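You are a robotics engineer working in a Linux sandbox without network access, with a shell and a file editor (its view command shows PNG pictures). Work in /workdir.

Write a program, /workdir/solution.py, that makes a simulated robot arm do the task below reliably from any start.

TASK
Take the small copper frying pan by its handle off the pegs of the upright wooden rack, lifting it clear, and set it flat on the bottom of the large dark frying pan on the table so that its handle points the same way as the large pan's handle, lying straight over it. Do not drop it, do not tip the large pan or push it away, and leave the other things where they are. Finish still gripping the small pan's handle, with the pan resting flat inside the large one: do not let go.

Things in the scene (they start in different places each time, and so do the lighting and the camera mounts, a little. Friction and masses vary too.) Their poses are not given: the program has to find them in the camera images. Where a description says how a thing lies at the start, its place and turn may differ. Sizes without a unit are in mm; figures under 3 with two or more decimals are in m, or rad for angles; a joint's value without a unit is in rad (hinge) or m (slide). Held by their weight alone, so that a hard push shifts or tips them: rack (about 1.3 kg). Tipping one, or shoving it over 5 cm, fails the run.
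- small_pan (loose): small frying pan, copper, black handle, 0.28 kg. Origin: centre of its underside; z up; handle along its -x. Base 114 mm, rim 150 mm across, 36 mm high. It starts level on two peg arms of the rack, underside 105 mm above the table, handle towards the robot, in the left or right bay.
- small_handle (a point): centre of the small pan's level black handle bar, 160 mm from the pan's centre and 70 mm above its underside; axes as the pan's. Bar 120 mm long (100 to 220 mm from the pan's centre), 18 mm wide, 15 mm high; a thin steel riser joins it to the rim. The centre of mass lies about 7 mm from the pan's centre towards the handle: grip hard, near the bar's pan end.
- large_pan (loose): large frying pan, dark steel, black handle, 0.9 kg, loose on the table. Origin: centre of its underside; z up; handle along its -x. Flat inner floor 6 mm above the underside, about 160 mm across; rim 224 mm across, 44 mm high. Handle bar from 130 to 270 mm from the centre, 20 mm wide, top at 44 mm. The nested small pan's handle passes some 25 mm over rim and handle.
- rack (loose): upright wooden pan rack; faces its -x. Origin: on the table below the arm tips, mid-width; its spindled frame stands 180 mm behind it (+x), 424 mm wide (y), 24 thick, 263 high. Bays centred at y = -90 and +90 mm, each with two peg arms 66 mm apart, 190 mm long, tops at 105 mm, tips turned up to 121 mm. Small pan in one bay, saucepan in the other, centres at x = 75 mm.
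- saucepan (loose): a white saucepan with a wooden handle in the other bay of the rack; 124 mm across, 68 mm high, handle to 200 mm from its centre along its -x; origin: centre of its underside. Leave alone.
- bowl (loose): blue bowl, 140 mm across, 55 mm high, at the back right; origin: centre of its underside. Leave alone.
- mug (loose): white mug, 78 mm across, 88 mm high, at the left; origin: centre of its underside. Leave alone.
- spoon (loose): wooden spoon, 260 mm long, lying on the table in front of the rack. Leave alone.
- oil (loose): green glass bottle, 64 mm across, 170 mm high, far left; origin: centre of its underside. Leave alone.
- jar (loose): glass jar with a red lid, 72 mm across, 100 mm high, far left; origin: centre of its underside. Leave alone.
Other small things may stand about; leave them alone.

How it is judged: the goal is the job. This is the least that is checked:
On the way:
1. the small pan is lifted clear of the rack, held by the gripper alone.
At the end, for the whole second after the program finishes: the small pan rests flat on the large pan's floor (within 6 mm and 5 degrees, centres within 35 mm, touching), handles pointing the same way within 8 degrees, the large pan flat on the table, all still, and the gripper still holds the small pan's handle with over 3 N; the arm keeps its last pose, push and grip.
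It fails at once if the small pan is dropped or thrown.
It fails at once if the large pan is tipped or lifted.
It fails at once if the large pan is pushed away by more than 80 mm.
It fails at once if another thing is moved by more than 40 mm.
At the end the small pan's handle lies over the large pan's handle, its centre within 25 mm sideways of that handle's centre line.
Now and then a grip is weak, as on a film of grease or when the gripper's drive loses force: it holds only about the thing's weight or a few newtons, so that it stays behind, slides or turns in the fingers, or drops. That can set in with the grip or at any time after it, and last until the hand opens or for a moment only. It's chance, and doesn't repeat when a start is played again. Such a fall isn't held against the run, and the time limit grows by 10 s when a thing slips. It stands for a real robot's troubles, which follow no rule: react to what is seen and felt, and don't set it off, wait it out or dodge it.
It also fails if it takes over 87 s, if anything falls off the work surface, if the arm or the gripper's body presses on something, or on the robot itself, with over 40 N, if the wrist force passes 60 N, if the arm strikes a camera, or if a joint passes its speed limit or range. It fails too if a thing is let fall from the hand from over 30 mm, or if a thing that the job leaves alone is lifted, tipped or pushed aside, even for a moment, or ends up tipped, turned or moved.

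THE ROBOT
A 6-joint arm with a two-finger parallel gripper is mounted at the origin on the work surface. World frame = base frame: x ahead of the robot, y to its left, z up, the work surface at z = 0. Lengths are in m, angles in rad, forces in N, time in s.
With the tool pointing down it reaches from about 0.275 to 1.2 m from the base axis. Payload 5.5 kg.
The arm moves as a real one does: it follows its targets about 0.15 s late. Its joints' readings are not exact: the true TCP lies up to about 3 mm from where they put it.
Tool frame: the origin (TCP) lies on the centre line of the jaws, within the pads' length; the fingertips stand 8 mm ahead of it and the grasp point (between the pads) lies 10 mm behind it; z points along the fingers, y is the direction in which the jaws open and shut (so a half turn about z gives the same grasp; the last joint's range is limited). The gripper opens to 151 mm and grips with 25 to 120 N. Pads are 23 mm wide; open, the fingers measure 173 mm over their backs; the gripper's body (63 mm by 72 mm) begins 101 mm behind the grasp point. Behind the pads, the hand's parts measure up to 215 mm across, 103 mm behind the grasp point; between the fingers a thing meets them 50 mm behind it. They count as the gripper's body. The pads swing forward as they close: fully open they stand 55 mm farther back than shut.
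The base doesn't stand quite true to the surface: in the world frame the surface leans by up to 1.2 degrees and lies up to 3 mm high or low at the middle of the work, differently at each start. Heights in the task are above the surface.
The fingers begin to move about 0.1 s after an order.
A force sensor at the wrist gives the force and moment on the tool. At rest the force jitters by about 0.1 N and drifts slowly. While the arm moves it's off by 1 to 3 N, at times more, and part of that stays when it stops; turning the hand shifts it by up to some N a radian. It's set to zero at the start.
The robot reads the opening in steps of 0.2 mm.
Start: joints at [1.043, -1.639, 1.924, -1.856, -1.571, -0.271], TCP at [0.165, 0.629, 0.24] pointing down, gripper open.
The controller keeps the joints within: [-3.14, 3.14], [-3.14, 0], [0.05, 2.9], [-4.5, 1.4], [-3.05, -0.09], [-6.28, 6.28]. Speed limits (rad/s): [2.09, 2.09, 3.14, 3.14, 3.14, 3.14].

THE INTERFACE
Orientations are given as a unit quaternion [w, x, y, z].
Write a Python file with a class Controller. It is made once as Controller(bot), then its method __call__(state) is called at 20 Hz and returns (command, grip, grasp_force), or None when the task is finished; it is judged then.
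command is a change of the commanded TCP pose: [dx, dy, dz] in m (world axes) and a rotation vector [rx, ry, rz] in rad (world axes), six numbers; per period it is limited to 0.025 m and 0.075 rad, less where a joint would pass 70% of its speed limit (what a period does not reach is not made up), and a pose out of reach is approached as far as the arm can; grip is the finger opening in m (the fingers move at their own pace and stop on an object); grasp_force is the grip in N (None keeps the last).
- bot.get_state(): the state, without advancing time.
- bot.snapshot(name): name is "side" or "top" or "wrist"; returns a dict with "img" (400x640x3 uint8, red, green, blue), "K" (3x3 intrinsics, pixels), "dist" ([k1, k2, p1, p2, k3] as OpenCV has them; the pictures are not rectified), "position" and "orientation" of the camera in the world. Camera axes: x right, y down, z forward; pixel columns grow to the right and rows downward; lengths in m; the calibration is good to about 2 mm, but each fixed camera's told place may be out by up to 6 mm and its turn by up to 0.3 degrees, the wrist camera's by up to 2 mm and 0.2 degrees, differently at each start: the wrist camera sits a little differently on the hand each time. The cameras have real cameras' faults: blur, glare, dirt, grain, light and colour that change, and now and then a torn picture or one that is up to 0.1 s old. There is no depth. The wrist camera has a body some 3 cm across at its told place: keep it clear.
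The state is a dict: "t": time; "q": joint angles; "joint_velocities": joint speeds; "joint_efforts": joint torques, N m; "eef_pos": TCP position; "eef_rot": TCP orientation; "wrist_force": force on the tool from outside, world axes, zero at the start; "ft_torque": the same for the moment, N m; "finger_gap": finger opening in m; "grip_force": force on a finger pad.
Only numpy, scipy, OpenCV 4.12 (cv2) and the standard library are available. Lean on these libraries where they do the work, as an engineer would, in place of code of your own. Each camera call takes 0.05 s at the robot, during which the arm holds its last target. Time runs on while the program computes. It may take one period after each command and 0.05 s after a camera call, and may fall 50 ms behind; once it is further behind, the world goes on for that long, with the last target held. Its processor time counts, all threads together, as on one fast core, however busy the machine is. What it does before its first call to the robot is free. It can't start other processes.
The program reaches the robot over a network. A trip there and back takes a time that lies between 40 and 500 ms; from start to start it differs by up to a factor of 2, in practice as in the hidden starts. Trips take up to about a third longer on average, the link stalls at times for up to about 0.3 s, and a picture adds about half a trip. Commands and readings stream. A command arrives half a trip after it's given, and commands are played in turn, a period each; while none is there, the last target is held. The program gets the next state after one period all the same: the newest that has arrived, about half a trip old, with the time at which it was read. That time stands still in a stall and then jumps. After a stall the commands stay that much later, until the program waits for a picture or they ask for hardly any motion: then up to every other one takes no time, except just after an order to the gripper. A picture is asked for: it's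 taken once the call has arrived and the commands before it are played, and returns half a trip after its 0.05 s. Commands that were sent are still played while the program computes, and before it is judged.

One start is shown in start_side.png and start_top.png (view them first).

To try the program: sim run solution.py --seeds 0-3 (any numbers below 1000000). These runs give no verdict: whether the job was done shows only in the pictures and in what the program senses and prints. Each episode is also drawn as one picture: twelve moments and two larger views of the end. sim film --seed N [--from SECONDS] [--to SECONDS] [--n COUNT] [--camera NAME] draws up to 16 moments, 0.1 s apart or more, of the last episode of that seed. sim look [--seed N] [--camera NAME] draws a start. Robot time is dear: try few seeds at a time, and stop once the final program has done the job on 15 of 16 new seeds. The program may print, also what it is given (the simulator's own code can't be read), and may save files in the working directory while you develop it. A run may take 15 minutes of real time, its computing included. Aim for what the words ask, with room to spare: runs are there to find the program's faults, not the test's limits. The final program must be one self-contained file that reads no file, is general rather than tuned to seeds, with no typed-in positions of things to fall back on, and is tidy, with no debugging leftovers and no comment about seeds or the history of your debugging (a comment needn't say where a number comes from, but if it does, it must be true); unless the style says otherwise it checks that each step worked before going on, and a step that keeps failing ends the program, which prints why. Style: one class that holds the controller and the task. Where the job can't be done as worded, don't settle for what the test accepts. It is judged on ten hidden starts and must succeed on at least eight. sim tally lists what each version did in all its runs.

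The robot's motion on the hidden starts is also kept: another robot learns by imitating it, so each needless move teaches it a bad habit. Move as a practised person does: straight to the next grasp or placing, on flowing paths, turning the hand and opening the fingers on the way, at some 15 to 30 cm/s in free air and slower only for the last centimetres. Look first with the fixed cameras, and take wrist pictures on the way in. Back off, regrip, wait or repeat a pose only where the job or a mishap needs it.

View /workdir/start_side.png

View /workdir/start_top.png

```bash
cd /workdir; ls -la; sim --help; sim run --help; sim look --help; sim film --help; nproc; python3 -c "import cv2,scipy,numpy;print(cv2.__version__,scipy.__version__,numpy.__version__)"
```

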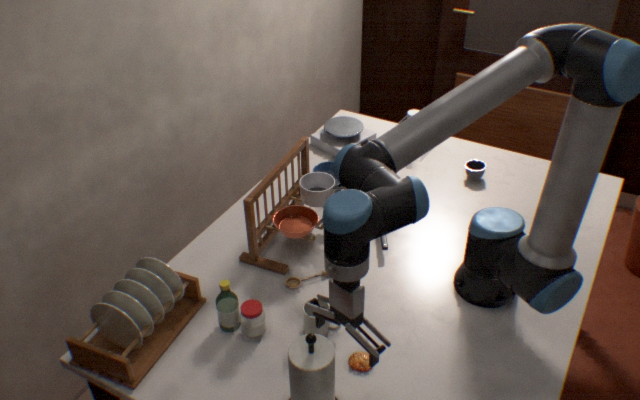

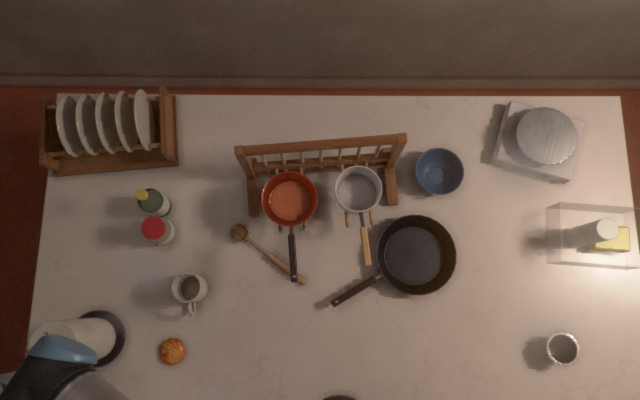

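```text
total 684
drwxr-xr-x  3 agent agent   4096 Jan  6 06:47 .
drwxr-xr-x 23 root  root    4096 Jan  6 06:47 ..
drwxr-xr-x  2 agent agent   4096 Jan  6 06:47 pics
-rw-r--r--  1 agent agent 388779 Jan  1  1970 start_side.png
-rw-r--r--  1 agent agent 295207 Jan  1  1970 start_top.png
usage: sim [-h] {run,look,film,tally} ...

positional arguments:
  {run,look,film,tally}

options:
  -h, --help            show this help message and exit
usage: sim run [-h] [--seeds SEEDS] [--film] program

positional arguments:
  program

options:
  -h, --help     show this help message and exit
  --seeds SEEDS
  --film
usage: sim look [-h] [--seed SEED] [--camera CAMERA]

options:
  -h, --help       show this help message and exit
  --seed SEED
  --camera CAMERA
usage: sim film [-h] [--seed SEED] [--from START] [--to STOP] [--n N]
                [--camera CAMERA]

options:
  -h, --help       show this help message and exit
  --seed SEED
  --from START
  --to STOP
  --n N
  --camera CAMERA
4
4.12.0 1.16.1 2.3.5
```

```bash
cd /workdir; mkdir -p data; cat > probe.py <<'E'
import pickle, time, os, numpy as np
class Controller:
    def __init__(s,bot):
        s.bot=bot
        d={'state':bot.get_state()}
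        for n in ('top','side','wrist'):
            d[n]=bot.snapshot(n); print(n,bot.get_state()['t'])
        print(d['state'])
        for n in ('top','side','wrist'): print({k:v for k,v in d[n].items() if k!='img'})
        pickle.dump(d,open('data/p_%d.pkl'%time.time_ns(),'wb'))
    def __call__(s,st): return None
E
sim run probe.py --seeds 0-7; ls data pics; sim tally
```

```text
seed 0: ran (2.22 s)
  peaks (forces smoothed over 0.04 s; joint_speed as a share of its limit): {'wrist_N': 0.04, 'joint_speed': 0.0}
  printed:
    top 0.1917
    side 0.5083
    wrist 0.825
    {'t': 0.0, 'q': array([ 1.04297024, -1.63871642,  1.92425701, -1.85628874, -1.57080081,
           -0.27107761]), 'joint_velocities': array([ 0.00046607, -0.00010795, -0.00068699, -0.00032159, -0.0003899 ,
            0.00010596]), 'joint_efforts': array([ 1.11482463e-01, -4.09761540e+01, -4.70162850e+01, -4.54258913e+00,
           -4.01312841e-02,  2.31102713e-02]), 'eef_pos': array([0.16510114, 0.62866219, 0.23998173]), 'eef_rot': array([ 1.11443434e-05,  7.91813412e-01,  6.10763064e-01, -2.14723357e-05]), 'wrist_force': array([0., 0., 0.]), 'ft_torque': array([-8.04558164e-05, -1.13203904e-03,  6.84782188e-04]), 'grip_force': 0.0, 'finger_gap': 0.150894}
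    {'K': array([[510.33333333,   0.        , 319.5       ],
           [  0.        , 510.33333333, 197.38888889],
           [  0.        ,   0.        ,   1.        ]]), 'dist': array([0.0297, 0.    , 0.    , 0.    , 0.    ]), 'position': array([0.32008435, 0.03410471, 1.45087418]), 'orientation': array([ 0.07666315, -0.69475622,  0.71181327, -0.06898128])}
    {'K': array([[605.8,   0. , 314.7],
           [  0. , 605.8, 211.4],
           [  0. ,   0. ,   1. ]]), 'dist': array([0.0078, 0.    , 0.    , 0.    , 0.    ]), 'position': array([-0.22043958,  1.40979112,  1.33086731]), 'orientation': array([ 0.11569188, -0.24442996,  0.86239667, -0.4279502 ])}
    {'K': array([[225.63333333,   0.        , 316.        ],
           [  0.        , 241.16666667, 197.        ],
           [  0.        ,   0.        ,   1.        ]]), 'dist': array([0., 0., 0., 0., 0.]), 'position': array([0.17976495, 0.71704077, 0.45671851]), 'orientation': array([ 0.1660686 ,  0.97773021, -0.12664226, -0.02065415])}
seed 1: ran (2.28 s)
  peaks (forces smoothed over 0.04 s; joint_speed as a share of its limit): {'wrist_N': 0.03, 'joint_speed': 0.0}
  printed:
    top 0.2167
    side 0.5667
    wrist 0.9
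    {'t': 0.0, 'q': array([ 1.04300627, -1.63868334,  1.92420657, -1.85632464, -1.57079064,
           -0.27098183]), 'joint_velocities': array([ 0.00025161,  0.00026278, -0.0002144 , -0.00017405,  0.00073195,
            0.00062974]), 'joint_efforts': array([-8.33604189e-01, -3.94933364e+01, -4.72757219e+01, -4.59291793e+00,
           -1.20886593e-03,  5.36792537e-02]), 'eef_pos': array([0.16509715, 0.62870806, 0.23999901]), 'eef_rot': array([-3.59016084e-06,  7.91831657e-01,  6.10739410e-01,  1.28396578e-06]), 'wrist_force': array([0., 0., 0.]), 'ft_torque': array([0.01312098, 0.00874681, 0.00494413]), 'grip_force': 0.0, 'finger_gap': 0.150894}
    {'K': array([[510.33333333,   0.        , 319.5       ],
           [  0.        , 510.33333333, 197.38888889],
           [  0.        ,   0.        ,   1.        ]]), 'dist': array([0.0297, 0.    , 0.    , 0.    , 0.    ]), 'position': array([0.32645654, 0.062442  , 1.47378391]), 'orientation': array([ 0.0709003 , -0.69012713,  0.71698477, -0.06804797])}
    {'K': array([[605.8,   0. , 314.7],
           [  0. , 605.8, 211.4],
           [  0. ,   0. ,   1. ]]), 'dist': array([0.0078, 0.    , 0.    , 0.    , 0.    ]), 'position': array([-0.19925098,  1.44030925,  1.33881377]), 'orientation': array([ 0.11493923, -0.23003174,  0.866488  , -0.42787021])}
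    {'K': array([[225.63333333,   0.        , 316.        ],
           [  0.        , 241.16666667, 197.        ],
           [  0.        ,   0.        ,   1.        ]]), 'dist': array([0., 0., 0., 0., 0.]), 'position': array([0.17976769, 0.71703975, 0.45671859]), 'orientation': array([ 0.16606866,  0.9777302 , -0.12664223, -0.02065418])}
seed 2: ran (2.48 s)
  peaks (forces smoothed over 0.04 s; joint_speed as a share of its limit): {'wrist_N': 0.05, 'joint_speed': 0.0}
  printed:
    top 0.2833
    side 0.6667
    wrist 1.075
    {'t': 0.0, 'q': array([ 1.04305497, -1.63868206,  1.92422984, -1.85629203, -1.57083   ,
           -0.27095293]), 'joint_velocities': array([-0.00024741, -0.0002595 ,  0.00041545,  0.00037271,  0.00050601,
           -0.0002926 ]), 'joint_efforts': array([ 3.37801391e-01, -4.14629518e+01, -4.69478908e+01, -4.53029450e+00,
           -2.88107166e-02, -4.16439294e-02]), 'eef_pos': array([0.16506699, 0.62868625, 0.23997875]), 'eef_rot': array([ 2.54039927e-05,  7.91825612e-01,  6.10747246e-01, -1.77825064e-05]), 'wrist_force': array([0., 0., 0.]), 'ft_torque': array([-0.00020142,  0.00190619,  0.00143745]), 'grip_force': 0.0, 'finger_gap': 0.150894}
    {'K': array([[510.33333333,   0.        , 319.5       ],
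           [  0.        , 510.33333333, 197.38888889],
           [  0.        ,   0.        ,   1.        ]]), 'dist': array([0.0297, 0.    , 0.    , 0.    , 0.    ]), 'position': array([0.30831885, 0.05733104, 1.4732008 ]), 'orientation': array([ 0.07626044, -0.67107252,  0.73366768, -0.0746844 ])}
    {'K': array([[605.8,   0. , 314.7],
           [  0. , 605.8, 211.4],
           [  0. ,   0. ,   1. ]]), 'dist': array([0.0078, 0.    , 0.    , 0.    , 0.    ]), 'position': array([-0.22982631,  1.42395473,  1.3645664 ]), 'orientation': array([ 0.12214254, -0.2397075 ,  0.86437899, -0.42481817])}
    {'K': array([[225.63333333,   0.        , 316.        ],
           [  0.        , 241.16666667, 197.        ],
           [  0.        ,   0.        ,   1.        ]]), 'dist': array([0., 0., 0., 0., 0.]), 'position': array([0.17977172, 0.71703991, 0.45671893]), 'orientation': array([ 0.16606862,  0.9777302 , -0.12664232, -0.02065414])}
seed 3: ran (2.25 s)
  peaks (forces smoothed over 0.04 s; joint_speed as a share of its limit): {'wrist_N': 0.03, 'joint_speed': 0.0}
  printed:
    top 0.225
    side 0.5333
    wrist 0.8667
    {'t': 0.0, 'q': array([ 1.04301988, -1.63868854,  1.9241938 , -1.856296  , -1.57074201,
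           -0.27100098]), 'joint_velocities': array([-2.58446197e-04,  3.17288860e-04,  2.28279090e-05,  3.10097021e-04,
           -4.80657922e-05, -3.92926139e-04]), 'joint_efforts': array([ 1.06576233e+00, -4.16458132e+01, -4.69352457e+01, -4.46093452e+00,
            5.55845560e-02, -8.27601681e-03]), 'eef_pos': array([0.16506989, 0.62871604, 0.24000735]), 'eef_rot': array([-2.41064478e-05,  7.91821653e-01,  6.10752379e-01, -1.28148885e-05]), 'wrist_force': array([0., 0., 0.]), 'ft_torque': array([-0.01032942,  0.00161787,  0.00787437]), 'grip_force': 0.0, 'finger_gap': 0.150894}
    {'K': array([[510.33333333,   0.        , 319.5       ],
           [  0.        , 510.33333333, 197.38888889],
           [  0.        ,   0.        ,   1.        ]]), 'dist': array([0.0297, 0.    , 0.    , 0.    , 0.    ]), 'position': array([0.29731821, 0.05251189, 1.46766395]), 'orientation': array([-0.07607722,  0.71119363, -0.69555696,  0.06794408])}
    {'K': array([[605.8,   0. , 314.7],
           [  0. , 605.8, 211.4],
           [  0. ,   0. ,   1. ]]), 'dist': array([0.0078, 0.    , 0.    , 0.    , 0.    ]), 'position': array([-0.2673278 ,  1.44084183,  1.30233448]), 'orientation': array([ 0.12607564, -0.23349511,  0.85709905, -0.44154975])}
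    {'K': array([[225.63333333,   0.        , 316.        ],
           [  0.        , 241.16666667, 197.        ],
           [  0.        ,   0.        ,   1.        ]]), 'dist': array([0., 0., 0., 0., 0.]), 'position': array([0.1797668 , 0.7170398 , 0.45671863]), 'orientation': array([ 0.16606863,  0.97773019, -0.12664239, -0.02065413])}
seed 4: ran (2.75 s)
  peaks (forces smoothed over 0.04 s; joint_speed as a share of its limit): {'wrist_N': 0.05, 'joint_speed': 0.0}
  printed:
    top 0.375
    side 0.8417
    wrist 1.275
    {'t': 0.0, 'q': array([ 1.04301498, -1.63868186,  1.9242197 , -1.85626718, -1.57078292,
           -0.27100355]), 'joint_velocities': array([ 3.39062651e-05,  2.05063426e-04, -7.44906583e-04,  4.34620243e-04,
           -1.29663791e-03,  6.11642283e-04]), 'joint_efforts': array([-6.27891145e-01, -3.96198332e+01, -4.73190494e+01, -4.57880318e+00,
           -9.41645772e-02, -3.15023984e-02]), 'eef_pos': array([0.16507412, 0.62868538, 0.23998242]), 'eef_rot': array([ 6.40062827e-06,  7.91822366e-01,  6.10751455e-01, -3.35496562e-05]), 'wrist_force': array([0., 0., 0.]), 'ft_torque': array([ 0.00183236, -0.00342712,  0.01603724]), 'grip_force': 0.0, 'finger_gap': 0.150894}
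    {'K': array([[510.33333333,   0.        , 319.5       ],
           [  0.        , 510.33333333, 197.38888889],
           [  0.        ,   0.        ,   1.        ]]), 'dist': array([0.0297, 0.    , 0.    , 0.    , 0.    ]), 'position': array([0.32047909, 0.05293352, 1.4790192 ]), 'orientation': array([-0.07200163,  0.73032978, -0.67557242,  0.07096532])}
    {'K': array([[605.8,   0. , 314.7],
           [  0. , 605.8, 211.4],
           [  0. ,   0. ,   1. ]]), 'dist': array([0.0078, 0.    , 0.    , 0.    , 0.    ]), 'position': array([-0.18988296,  1.41645313,  1.34919312]), 'orientation': array([ 0.10650932, -0.23538521,  0.86668023, -0.42674928])}
    {'K': array([[225.63333333,   0.        , 316.        ],
           [  0.        , 241.16666667, 197.        ],
           [  0.        ,   0.        ,   1.        ]]), 'dist': array([0., 0., 0., 0., 0.]), 'position': array([0.17976781, 0.71703957, 0.45671866]), 'orientation': array([ 0.16606861,  0.9777302 , -0.12664229, -0.02065415])}
seed 5: ran (2.45 s)
  peaks (forces smoothed over 0.04 s; joint_speed as a share of its limit): {'wrist_N': 0.04, 'joint_speed': 0.0}
  printed:
    top 0.4333
    side 0.7417
    wrist 1.075
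    {'t': 0.0, 'q': array([ 1.04302258, -1.63872013,  1.92421014, -1.85635119, -1.57077626,
           -0.27104882]), 'joint_velocities': array([ 2.08799354e-04,  6.46803027e-04,  2.46736337e-05, -1.10309488e-03,
            7.68989495e-04,  3.52916674e-05]), 'joint_efforts': array([ 1.64771528e-01, -4.16881655e+01, -4.70021085e+01, -4.47764716e+00,
           -1.10944169e-01,  2.66641351e-02]), 'eef_pos': array([0.16508518, 0.62871899, 0.24002285]), 'eef_rot': array([-2.15033825e-05,  7.91806219e-01,  6.10772388e-01,  2.62601493e-05]), 'wrist_force': array([0., 0., 0.]), 'ft_torque': array([-0.01543409, -0.00542834, -0.00131674]), 'grip_force': 0.0, 'finger_gap': 0.150894}
    {'K': array([[510.33333333,   0.        , 319.5       ],
           [  0.        , 510.33333333, 197.38888889],
           [  0.        ,   0.        ,   1.        ]]), 'dist': array([0.0297, 0.    , 0.    , 0.    , 0.    ]), 'position': array([0.31256978, 0.04757909, 1.45967066]), 'orientation': array([ 0.07523926, -0.66886229,  0.73643855, -0.06797461])}
    {'K': array([[605.8,   0. , 314.7],
           [  0. , 605.8, 211.4],
           [  0. ,   0. ,   1. ]]), 'dist': array([0.0078, 0.    , 0.    , 0.    , 0.    ]), 'position': array([-0.23780312,  1.41243986,  1.35556779]), 'orientation': array([ 0.12836581, -0.2252775 ,  0.86720084, -0.42512935])}
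    {'K': array([[225.63333333,   0.        , 316.        ],
           [  0.        , 241.16666667, 197.        ],
           [  0.        ,   0.        ,   1.        ]]), 'dist': array([0., 0., 0., 0., 0.]), 'position': array([0.17976989, 0.71704048, 0.45671879]), 'orientation': array([ 0.16606851,  0.97773022, -0.12664233, -0.02065413])}
seed 6: ran (2.73 s)
  peaks (forces smoothed over 0.04 s; joint_speed as a share of its limit): {'wrist_N': 0.04, 'joint_speed': 0.0}
  printed:
    top 0.3083
    side 0.7167
    wrist 1.2917
    {'t': 0.0, 'q': array([ 1.04296703, -1.63872597,  1.92420887, -1.8563118 , -1.57084196,
           -0.27095912]), 'joint_velocities': array([-0.00043981,  0.00061395,  0.00039595, -0.00050758,  0.00053218,
            0.00015916]), 'joint_efforts': array([-7.08576182e-01, -4.00260522e+01, -4.72338272e+01, -4.50936412e+00,
           -4.92179639e-03,  2.58583167e-02]), 'eef_pos': array([0.16513476, 0.62868384, 0.24002263]), 'eef_rot': array([1.50052808e-05, 7.91850576e-01, 6.10714880e-01, 2.36805937e-05]), 'wrist_force': array([0., 0., 0.]), 'ft_torque': array([ 0.00190899, -0.01032874,  0.00712204]), 'grip_force': 0.0, 'finger_gap': 0.150894}
    {'K': array([[510.33333333,   0.        , 319.5       ],
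           [  0.        , 510.33333333, 197.38888889],
           [  0.        ,   0.        ,   1.        ]]), 'dist': array([0.0297, 0.    , 0.    , 0.    , 0.    ]), 'position': array([0.36008814, 0.04157491, 1.46858921]), 'orientation': array([-0.06350955,  0.70870854, -0.6998019 ,  0.06305587])}
    {'K': array([[605.8,   0. , 314.7],
           [  0. , 605.8, 211.4],
           [  0. ,   0. ,   1. ]]), 'dist': array([0.0078, 0.    , 0.    , 0.    , 0.    ]), 'position': array([-0.20171183,  1.42043596,  1.3446071 ]), 'orientation': array([ 0.10637808, -0.24560631,  0.86007927, -0.43430968])}
    {'K': array([[225.63333333,   0.        , 316.        ],
           [  0.        , 241.16666667, 197.        ],
           [  0.        ,   0.        ,   1.        ]]), 'dist': array([0., 0., 0., 0., 0.]), 'position': array([0.17976726, 0.71703952, 0.45671869]), 'orientation': array([ 0.16606856,  0.97773019, -0.12664243, -0.02065418])}
seed 7: ran (2.7 s)
  peaks (forces smoothed over 0.04 s; joint_speed as a share of its limit): {'wrist_N': 0.06, 'joint_speed': 0.0}
  printed:
    top 0.325
    side 0.825
    wrist 1.25
    {'t': 0.0, 'q': array([ 1.04298022, -1.63868058,  1.92420129, -1.85636518, -1.57078261,
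           -0.27103693]), 'joint_velocities': array([-4.06918429e-04, -1.30753363e-05,  7.91077903e-06, -4.08751945e-04,
            2.64037997e-04, -3.15370060e-04]), 'joint_efforts': array([  0.65789056, -41.85335002, -46.91719996,  -4.38200349,
            -0.06067487,  -0.08030805]), 'eef_pos': array([0.16512037, 0.62872173, 0.24000568]), 'eef_rot': array([-1.54166152e-05,  7.91822788e-01,  6.10750909e-01,  1.97234459e-05]), 'wrist_force': array([0., 0., 0.]), 'ft_torque': array([ 0.01217164, -0.00424252, -0.01123812]), 'grip_force': 0.0, 'finger_gap': 0.150894}
    {'K': array([[510.33333333,   0.        , 319.5       ],
           [  0.        , 510.33333333, 197.38888889],
           [  0.        ,   0.        ,   1.        ]]), 'dist': array([0.0297, 0.    , 0.    , 0.    , 0.    ]), 'position': array([0.28526411, 0.02781192, 1.45167769]), 'orientation': array([-0.08752223,  0.73548264, -0.66779598,  0.07384894])}
    {'K': array([[605.8,   0. , 314.7],
           [  0. , 605.8, 211.4],
           [  0. ,   0. ,   1. ]]), 'dist': array([0.0078, 0.    , 0.    , 0.    , 0.    ]), 'position': array([-0.25189475,  1.39848332,  1.34873699]), 'orientation': array([ 0.13118704, -0.22681713,  0.87022108, -0.41720405])}
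    {'K': array([[225.63333333,   0.        , 316.        ],
           [  0.        , 241.16666667, 197.        ],
           [  0.        ,   0.        ,   1.        ]]), 'dist': array([0., 0., 0., 0., 0.]), 'position': array([0.17976932, 0.71703762, 0.45671877]), 'orientation': array([ 0.16606864,  0.97773019, -0.12664239, -0.02065416])}
8 run
data:
p_1799218083598288725.pkl
p_1799218083711539104.pkl
p_1799218084124869170.pkl
p_1799218084205996091.pkl
p_1799218089810927962.pkl
p_1799218090025071072.pkl
p_1799218090697308153.pkl
p_1799218091284462938.pkl

pics:
version 1, probe.py: 8 runs, on seeds 0-7; peak wrist force 0 N, highest fall 0 mm, largest shift of a thing to be left alone 0 mm
The program as it stands hasn't run.
```

```bash
cd /workdir; cat > m.py <<'E'
import pickle,glob,cv2,numpy as np
D=[pickle.load(open(f,'rb')) for f in sorted(glob.glob('data/p_*'))]
for n in ('top','side','wrist'):
    im=[d[n]['img'][...,::-1] for d in D]
    cv2.imwrite(f'pics/{n}.png',np.vstack([np.hstack(im[i:i+2]) for i in range(0,8,2)]))
im=[cv2.resize(d['top']['img'][100:360,190:510,::-1],None,fx=2.5,fy=2.5,interpolation=cv2.INTER_CUBIC) for d in D]
cv2.imwrite('pics/topz.png',np.vstack([np.hstack(im[i:i+2]) for i in range(0,4,2)]))
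E
python3 m.py
```

View /workdir/pics/top.png

View /workdir/pics/side.png

View /workdir/pics/wrist.png

View /workdir/pics/topz.png

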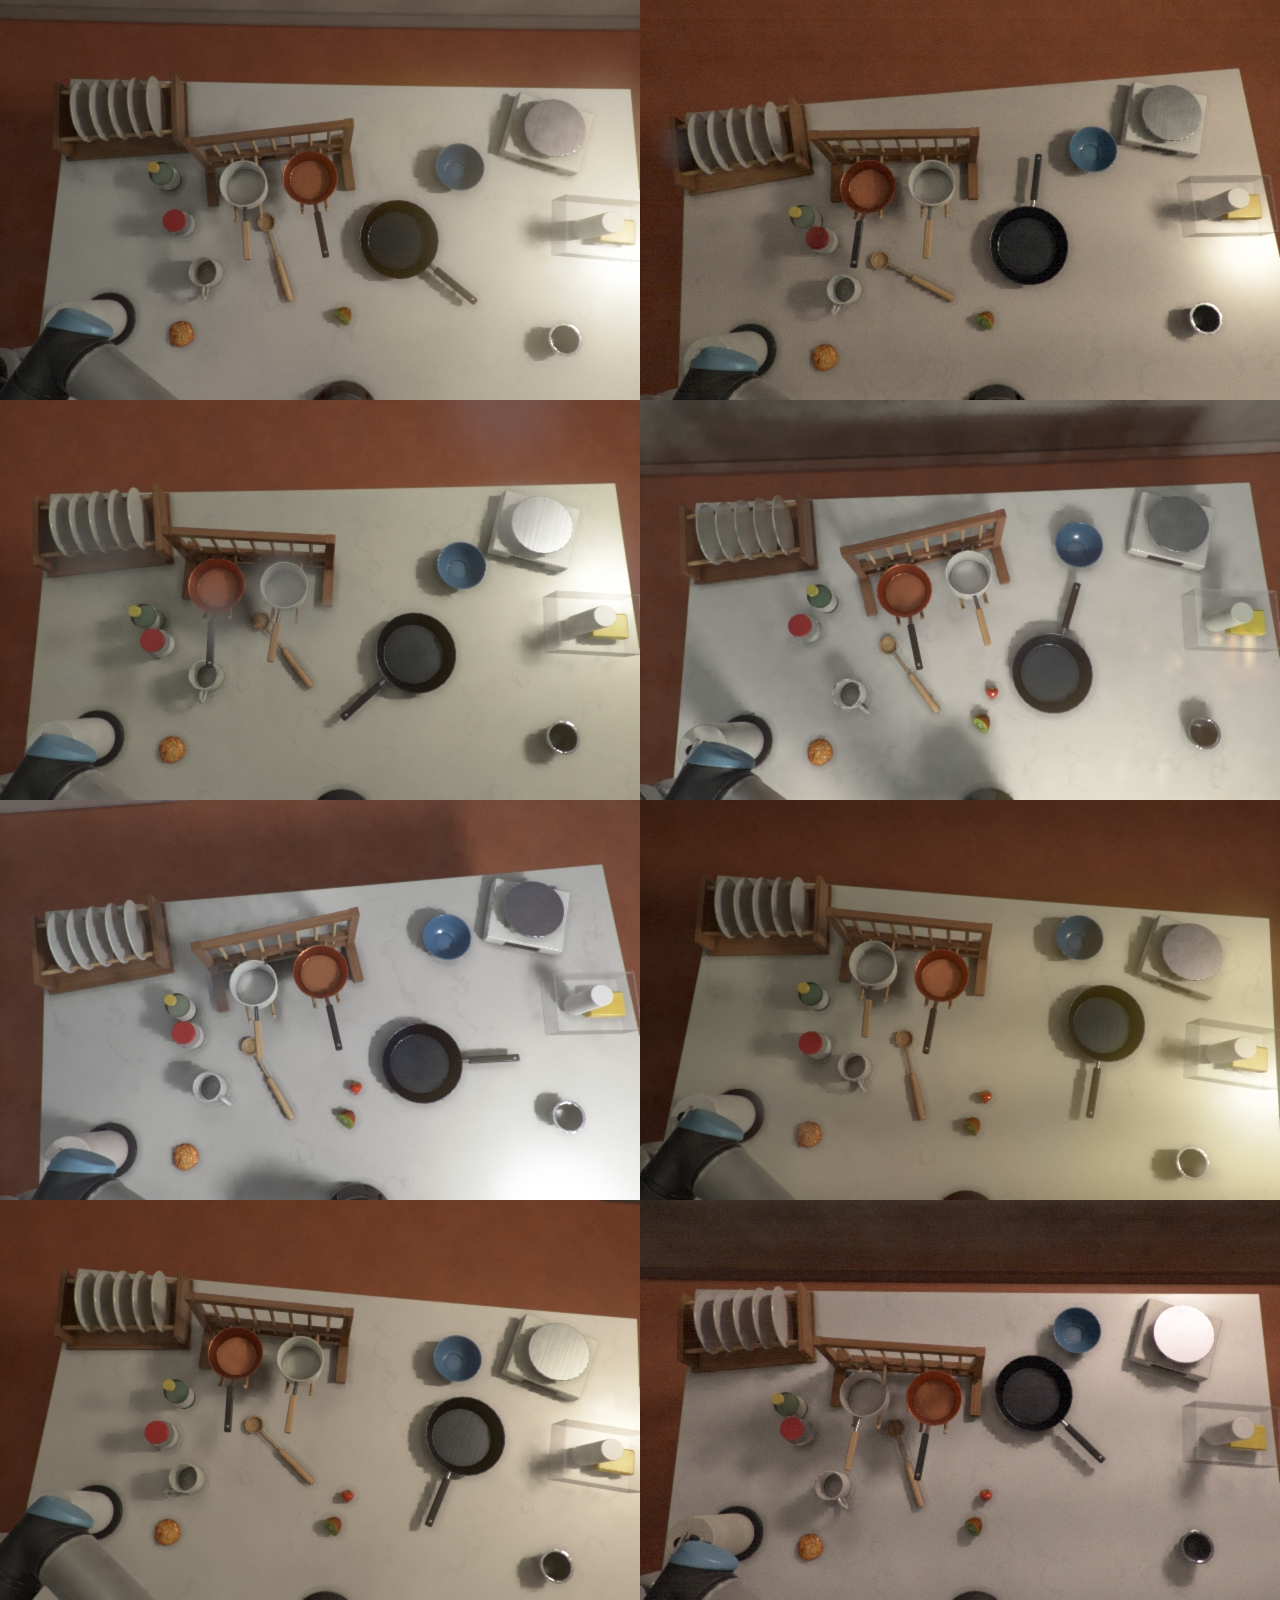

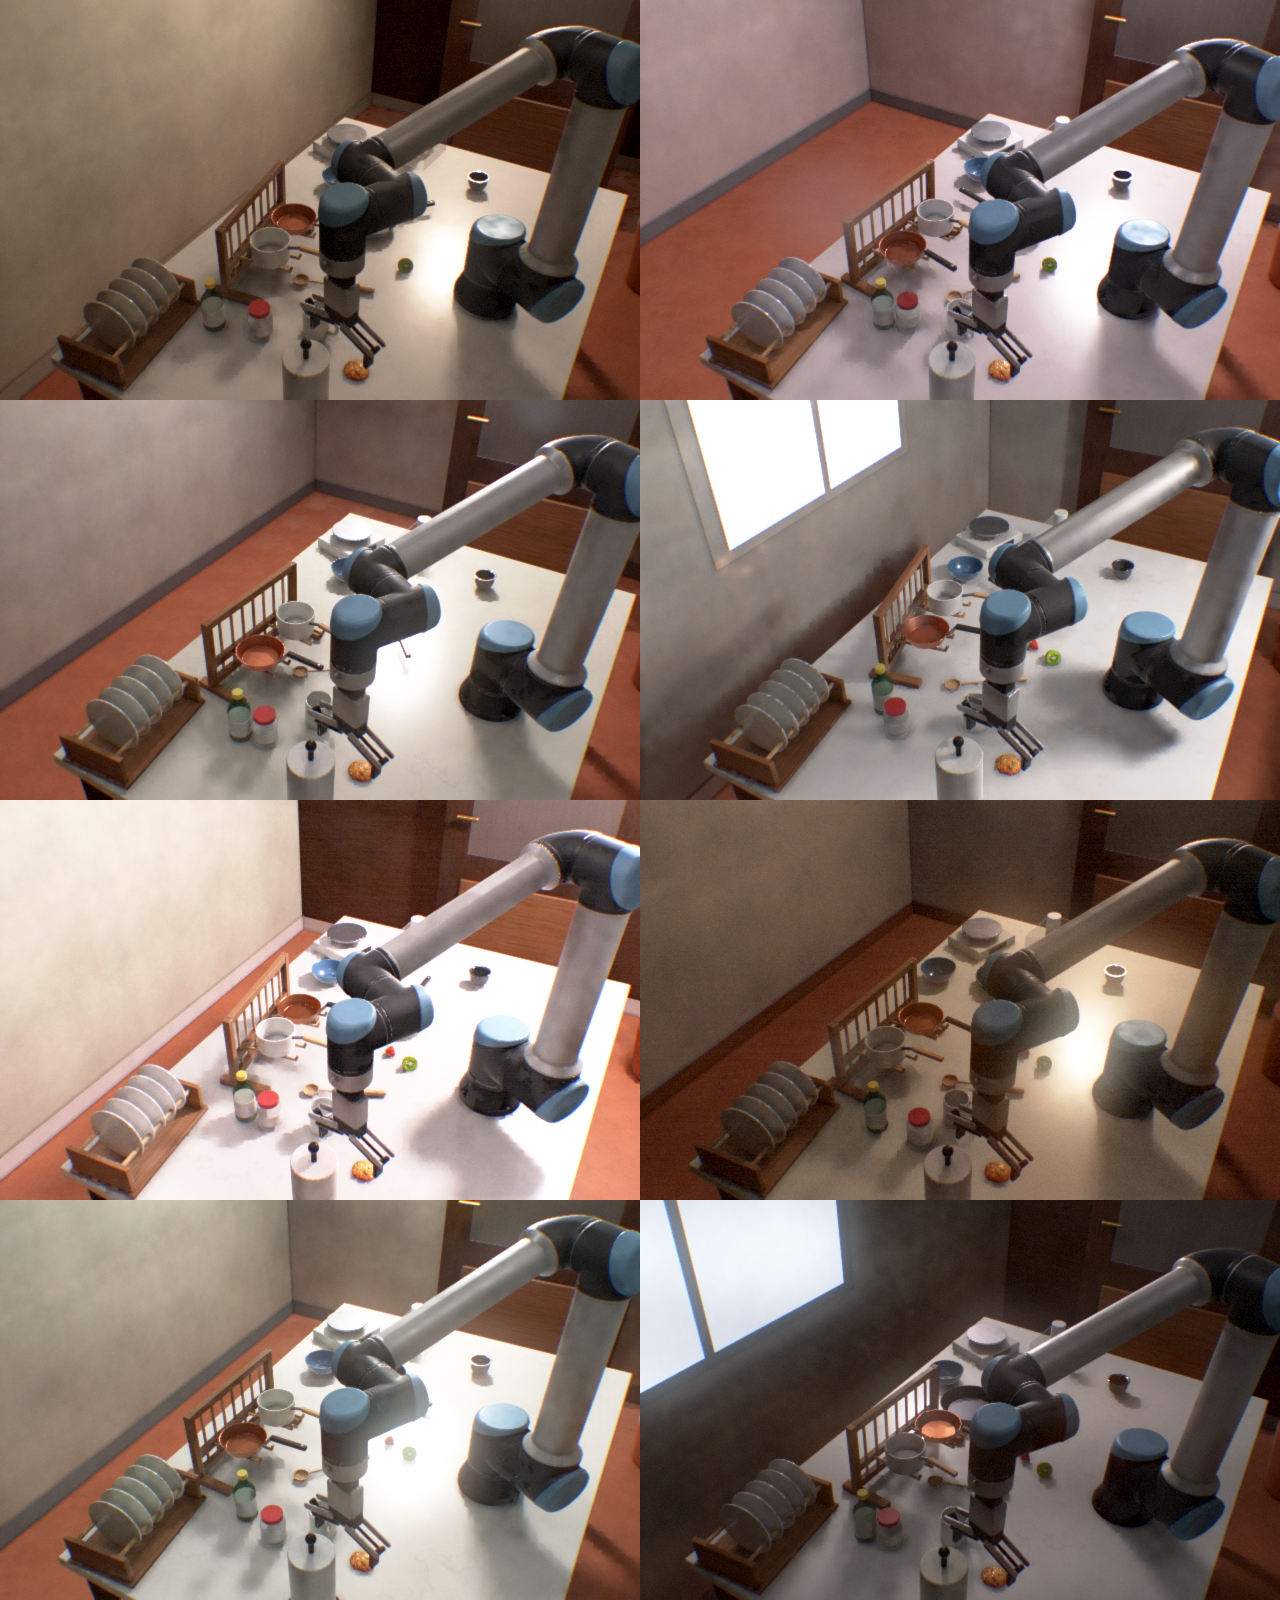

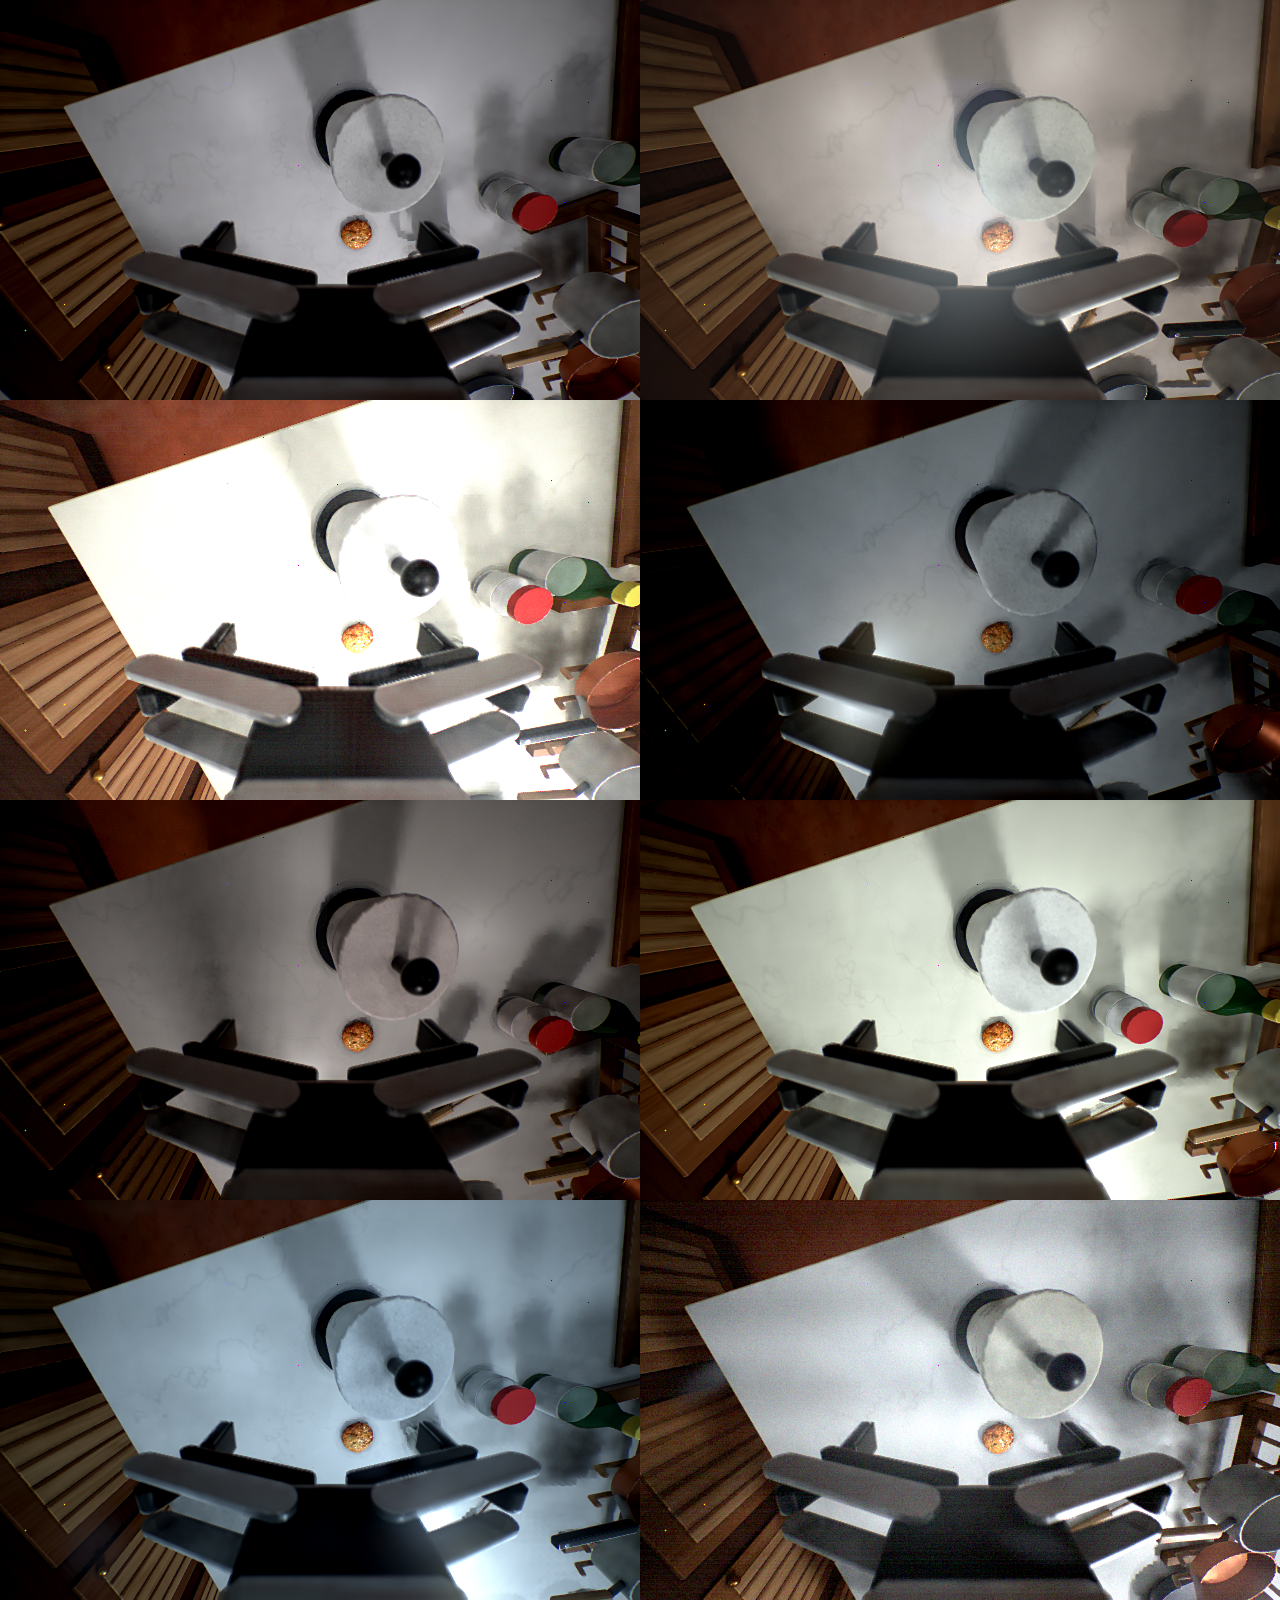

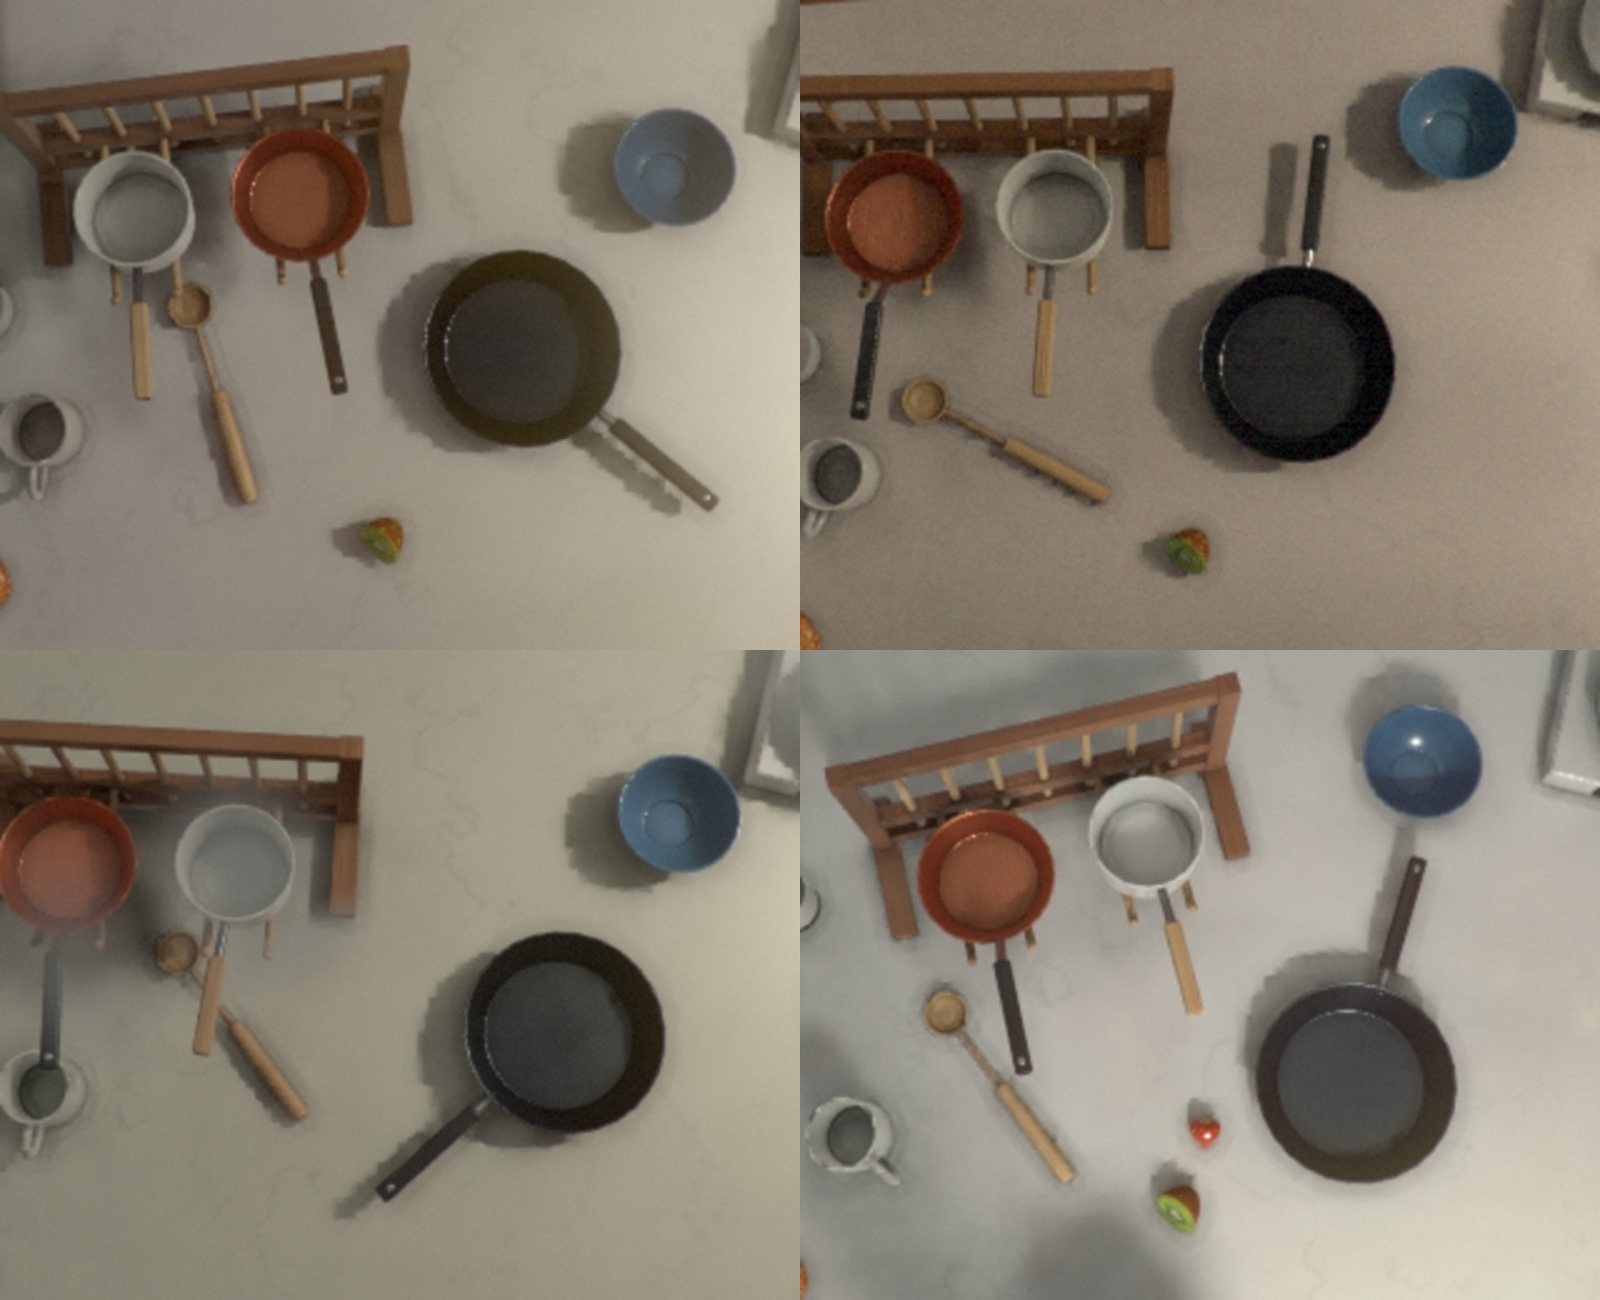

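```bash
cd /workdir; cat > v0.py <<'E'
import cv2,numpy as np
from scipy.spatial.transform import Rotation as Rot
def rot(q): return Rot.from_quat(q,scalar_first=True)
def prep(s):
    v=dict(s); v['R']=rot(s['orientation']).as_matrix()
    L=np.log(cv2.GaussianBlur(s['img'].astype(np.float32),(0,0),0.7)+8)
    v['light']=L.mean(2); v['red']=L[...,0]-0.5*(L[...,1]+L[...,2])
    return v
def project(v,P):
    return cv2.projectPoints(((P-v['position'])@v['R']).reshape(-1,3),np.zeros(3),np.zeros(3),v['K'],v['dist'])[0].reshape(P.shape[:-1]+(2,))
def plan(v,ch,corner,size,res):
    H=v['R'].T@np.column_stack([[res,0,0],[0,res,0],np.array(corner)-v['position']])
    mx,my=cv2.initUndistortRectifyMap(v['K'],v['dist'],np.linalg.inv(H),np.eye(3),size,cv2.CV_32FC1)
    return cv2.remap(v[ch],mx,my,cv2.INTER_LINEAR,borderMode=cv2.BORDER_REPLICATE)
def disc(v,ch,sign,r,z,res=0.004):
    corner=np.array([0.1,-0.8,z]); im=sign*plan(v,ch,corner,(225,400),res)
    gx,gy=[cv2.Sobel(im,-1,a,1-a)/8 for a in (1,0)]
    m=np.hypot(gx,gy)+0.03
    n=int(r/res)+4; y,x=np.mgrid[-n:n+1,-n:n+1]; d=np.hypot(x,y)+1e-9
    k=np.exp(-0.5*(d-r/res)**2); k/=k.sum()
    s=-cv2.filter2D(gx/m,-1,k*x/d)-cv2.filter2D(gy/m,-1,k*y/d)
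    _,b,_,l=cv2.minMaxLoc(s)
    s2=s.copy(); cv2.circle(s2,l,10,0,-1)
    return corner+[l[0]*res,l[1]*res,0],b,s2.max()
def handle(v,c,r0,r1,w,z):
    a=np.radians(np.arange(0,360,0.75)); r=np.linspace(r0+.005,r1-.005,16)
    res=0.002;n=150
    im=plan(v,'light',[c[0]-n*res,c[1]-n*res,z],(2*n,2*n),res)
    def S(o):
        x=-np.cos(a)[:,None]*r-np.sin(a)[:,None]*o; y=-np.sin(a)[:,None]*r+np.cos(a)[:,None]*o
        return cv2.remap(im,(x/res+n).astype('f4'),(y/res+n).astype('f4'),cv2.INTER_LINEAR)
    e=[S(k*(w/2+.004))-S(k*(w/2-.004)) for k in(-1,1)]
    e=[x/(abs(x)+.15) for x in e]
    s=np.minimum(e[0].mean(1),e[1].mean(1))
    i=s.argmax(); far=abs((a-a[i]+np.pi)%(2*np.pi)-np.pi)>np.radians(4)
    return a[i],s[i],s[far].max()
def detect(v):
    c,s,s2=disc(v,'red',1,.075,.141); y=handle(v,c,.1,.22,.018,.18)
    C,S,S2=disc(v,'light',-1,.112,.044); Y=handle(v,C,.13,.27,.02,.042)
    return (c,s,s2,y),(C,S,S2,Y)
if __name__=='__main__':
    import pickle,glob,time
    np.set_printoptions(precision=3,suppress=True)
    for f in sorted(glob.glob('data/p_*')):
        d=pickle.load(open(f,'rb'));t=time.time();v=prep(d['top'])
        for c,s,s2,y in detect(v): print(c,'%.2f %.2f'%(s,s2),'%.1f %.2f %.2f'%(np.degrees(y[0]),y[1],y[2]),end=' | ')
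        print(time.time()-t)
E
python3 v0.py
```

```text
[0.624 0.1   0.141] 0.76 0.25 12.8 0.83 0.28 | [ 0.48  -0.152  0.044] 0.78 0.44 50.3 0.73 0.11 | 0.04035472869873047
[0.648 0.288 0.141] 0.71 0.27 348.0 0.81 0.33 | [ 0.464 -0.136  0.044] 0.81 0.44 168.0 0.80 0.25 | 0.03138160705566406
[0.636 0.32  0.141] 0.67 0.32 359.2 0.60 0.42 | [ 0.456 -0.216  0.044] 0.78 0.41 309.0 0.73 0.05 | 0.03011918067932129
[0.62  0.208 0.141] 0.73 0.28 9.8 0.84 0.16 | [ 0.388 -0.184  0.044] 0.80 0.34 160.5 0.74 0.17 | 0.02868199348449707
[0.656 0.04  0.141] 0.73 0.24 7.5 0.83 0.26 | [ 0.396 -0.212  0.044] 0.78 0.38 87.8 0.66 0.19 | 0.028693437576293945
[0.652 0.12  0.141] 0.74 0.31 354.0 0.81 0.26 | [ 0.576 -0.352  0.044] 0.77 0.46 351.8 0.75 0.23 | 0.028845548629760742
[0.688 0.308 0.141] 0.75 0.30 4.5 0.78 0.37 | [ 0.54  -0.332  0.044] 0.78 0.42 342.0 0.80 0.24 | 0.029172182083129883
[0.6   0.112 0.141] 0.77 0.30 350.2 0.84 0.33 | [ 0.632 -0.16   0.044] 0.81 0.41 46.5 0.82 0.46 | 0.030565977096557617
```

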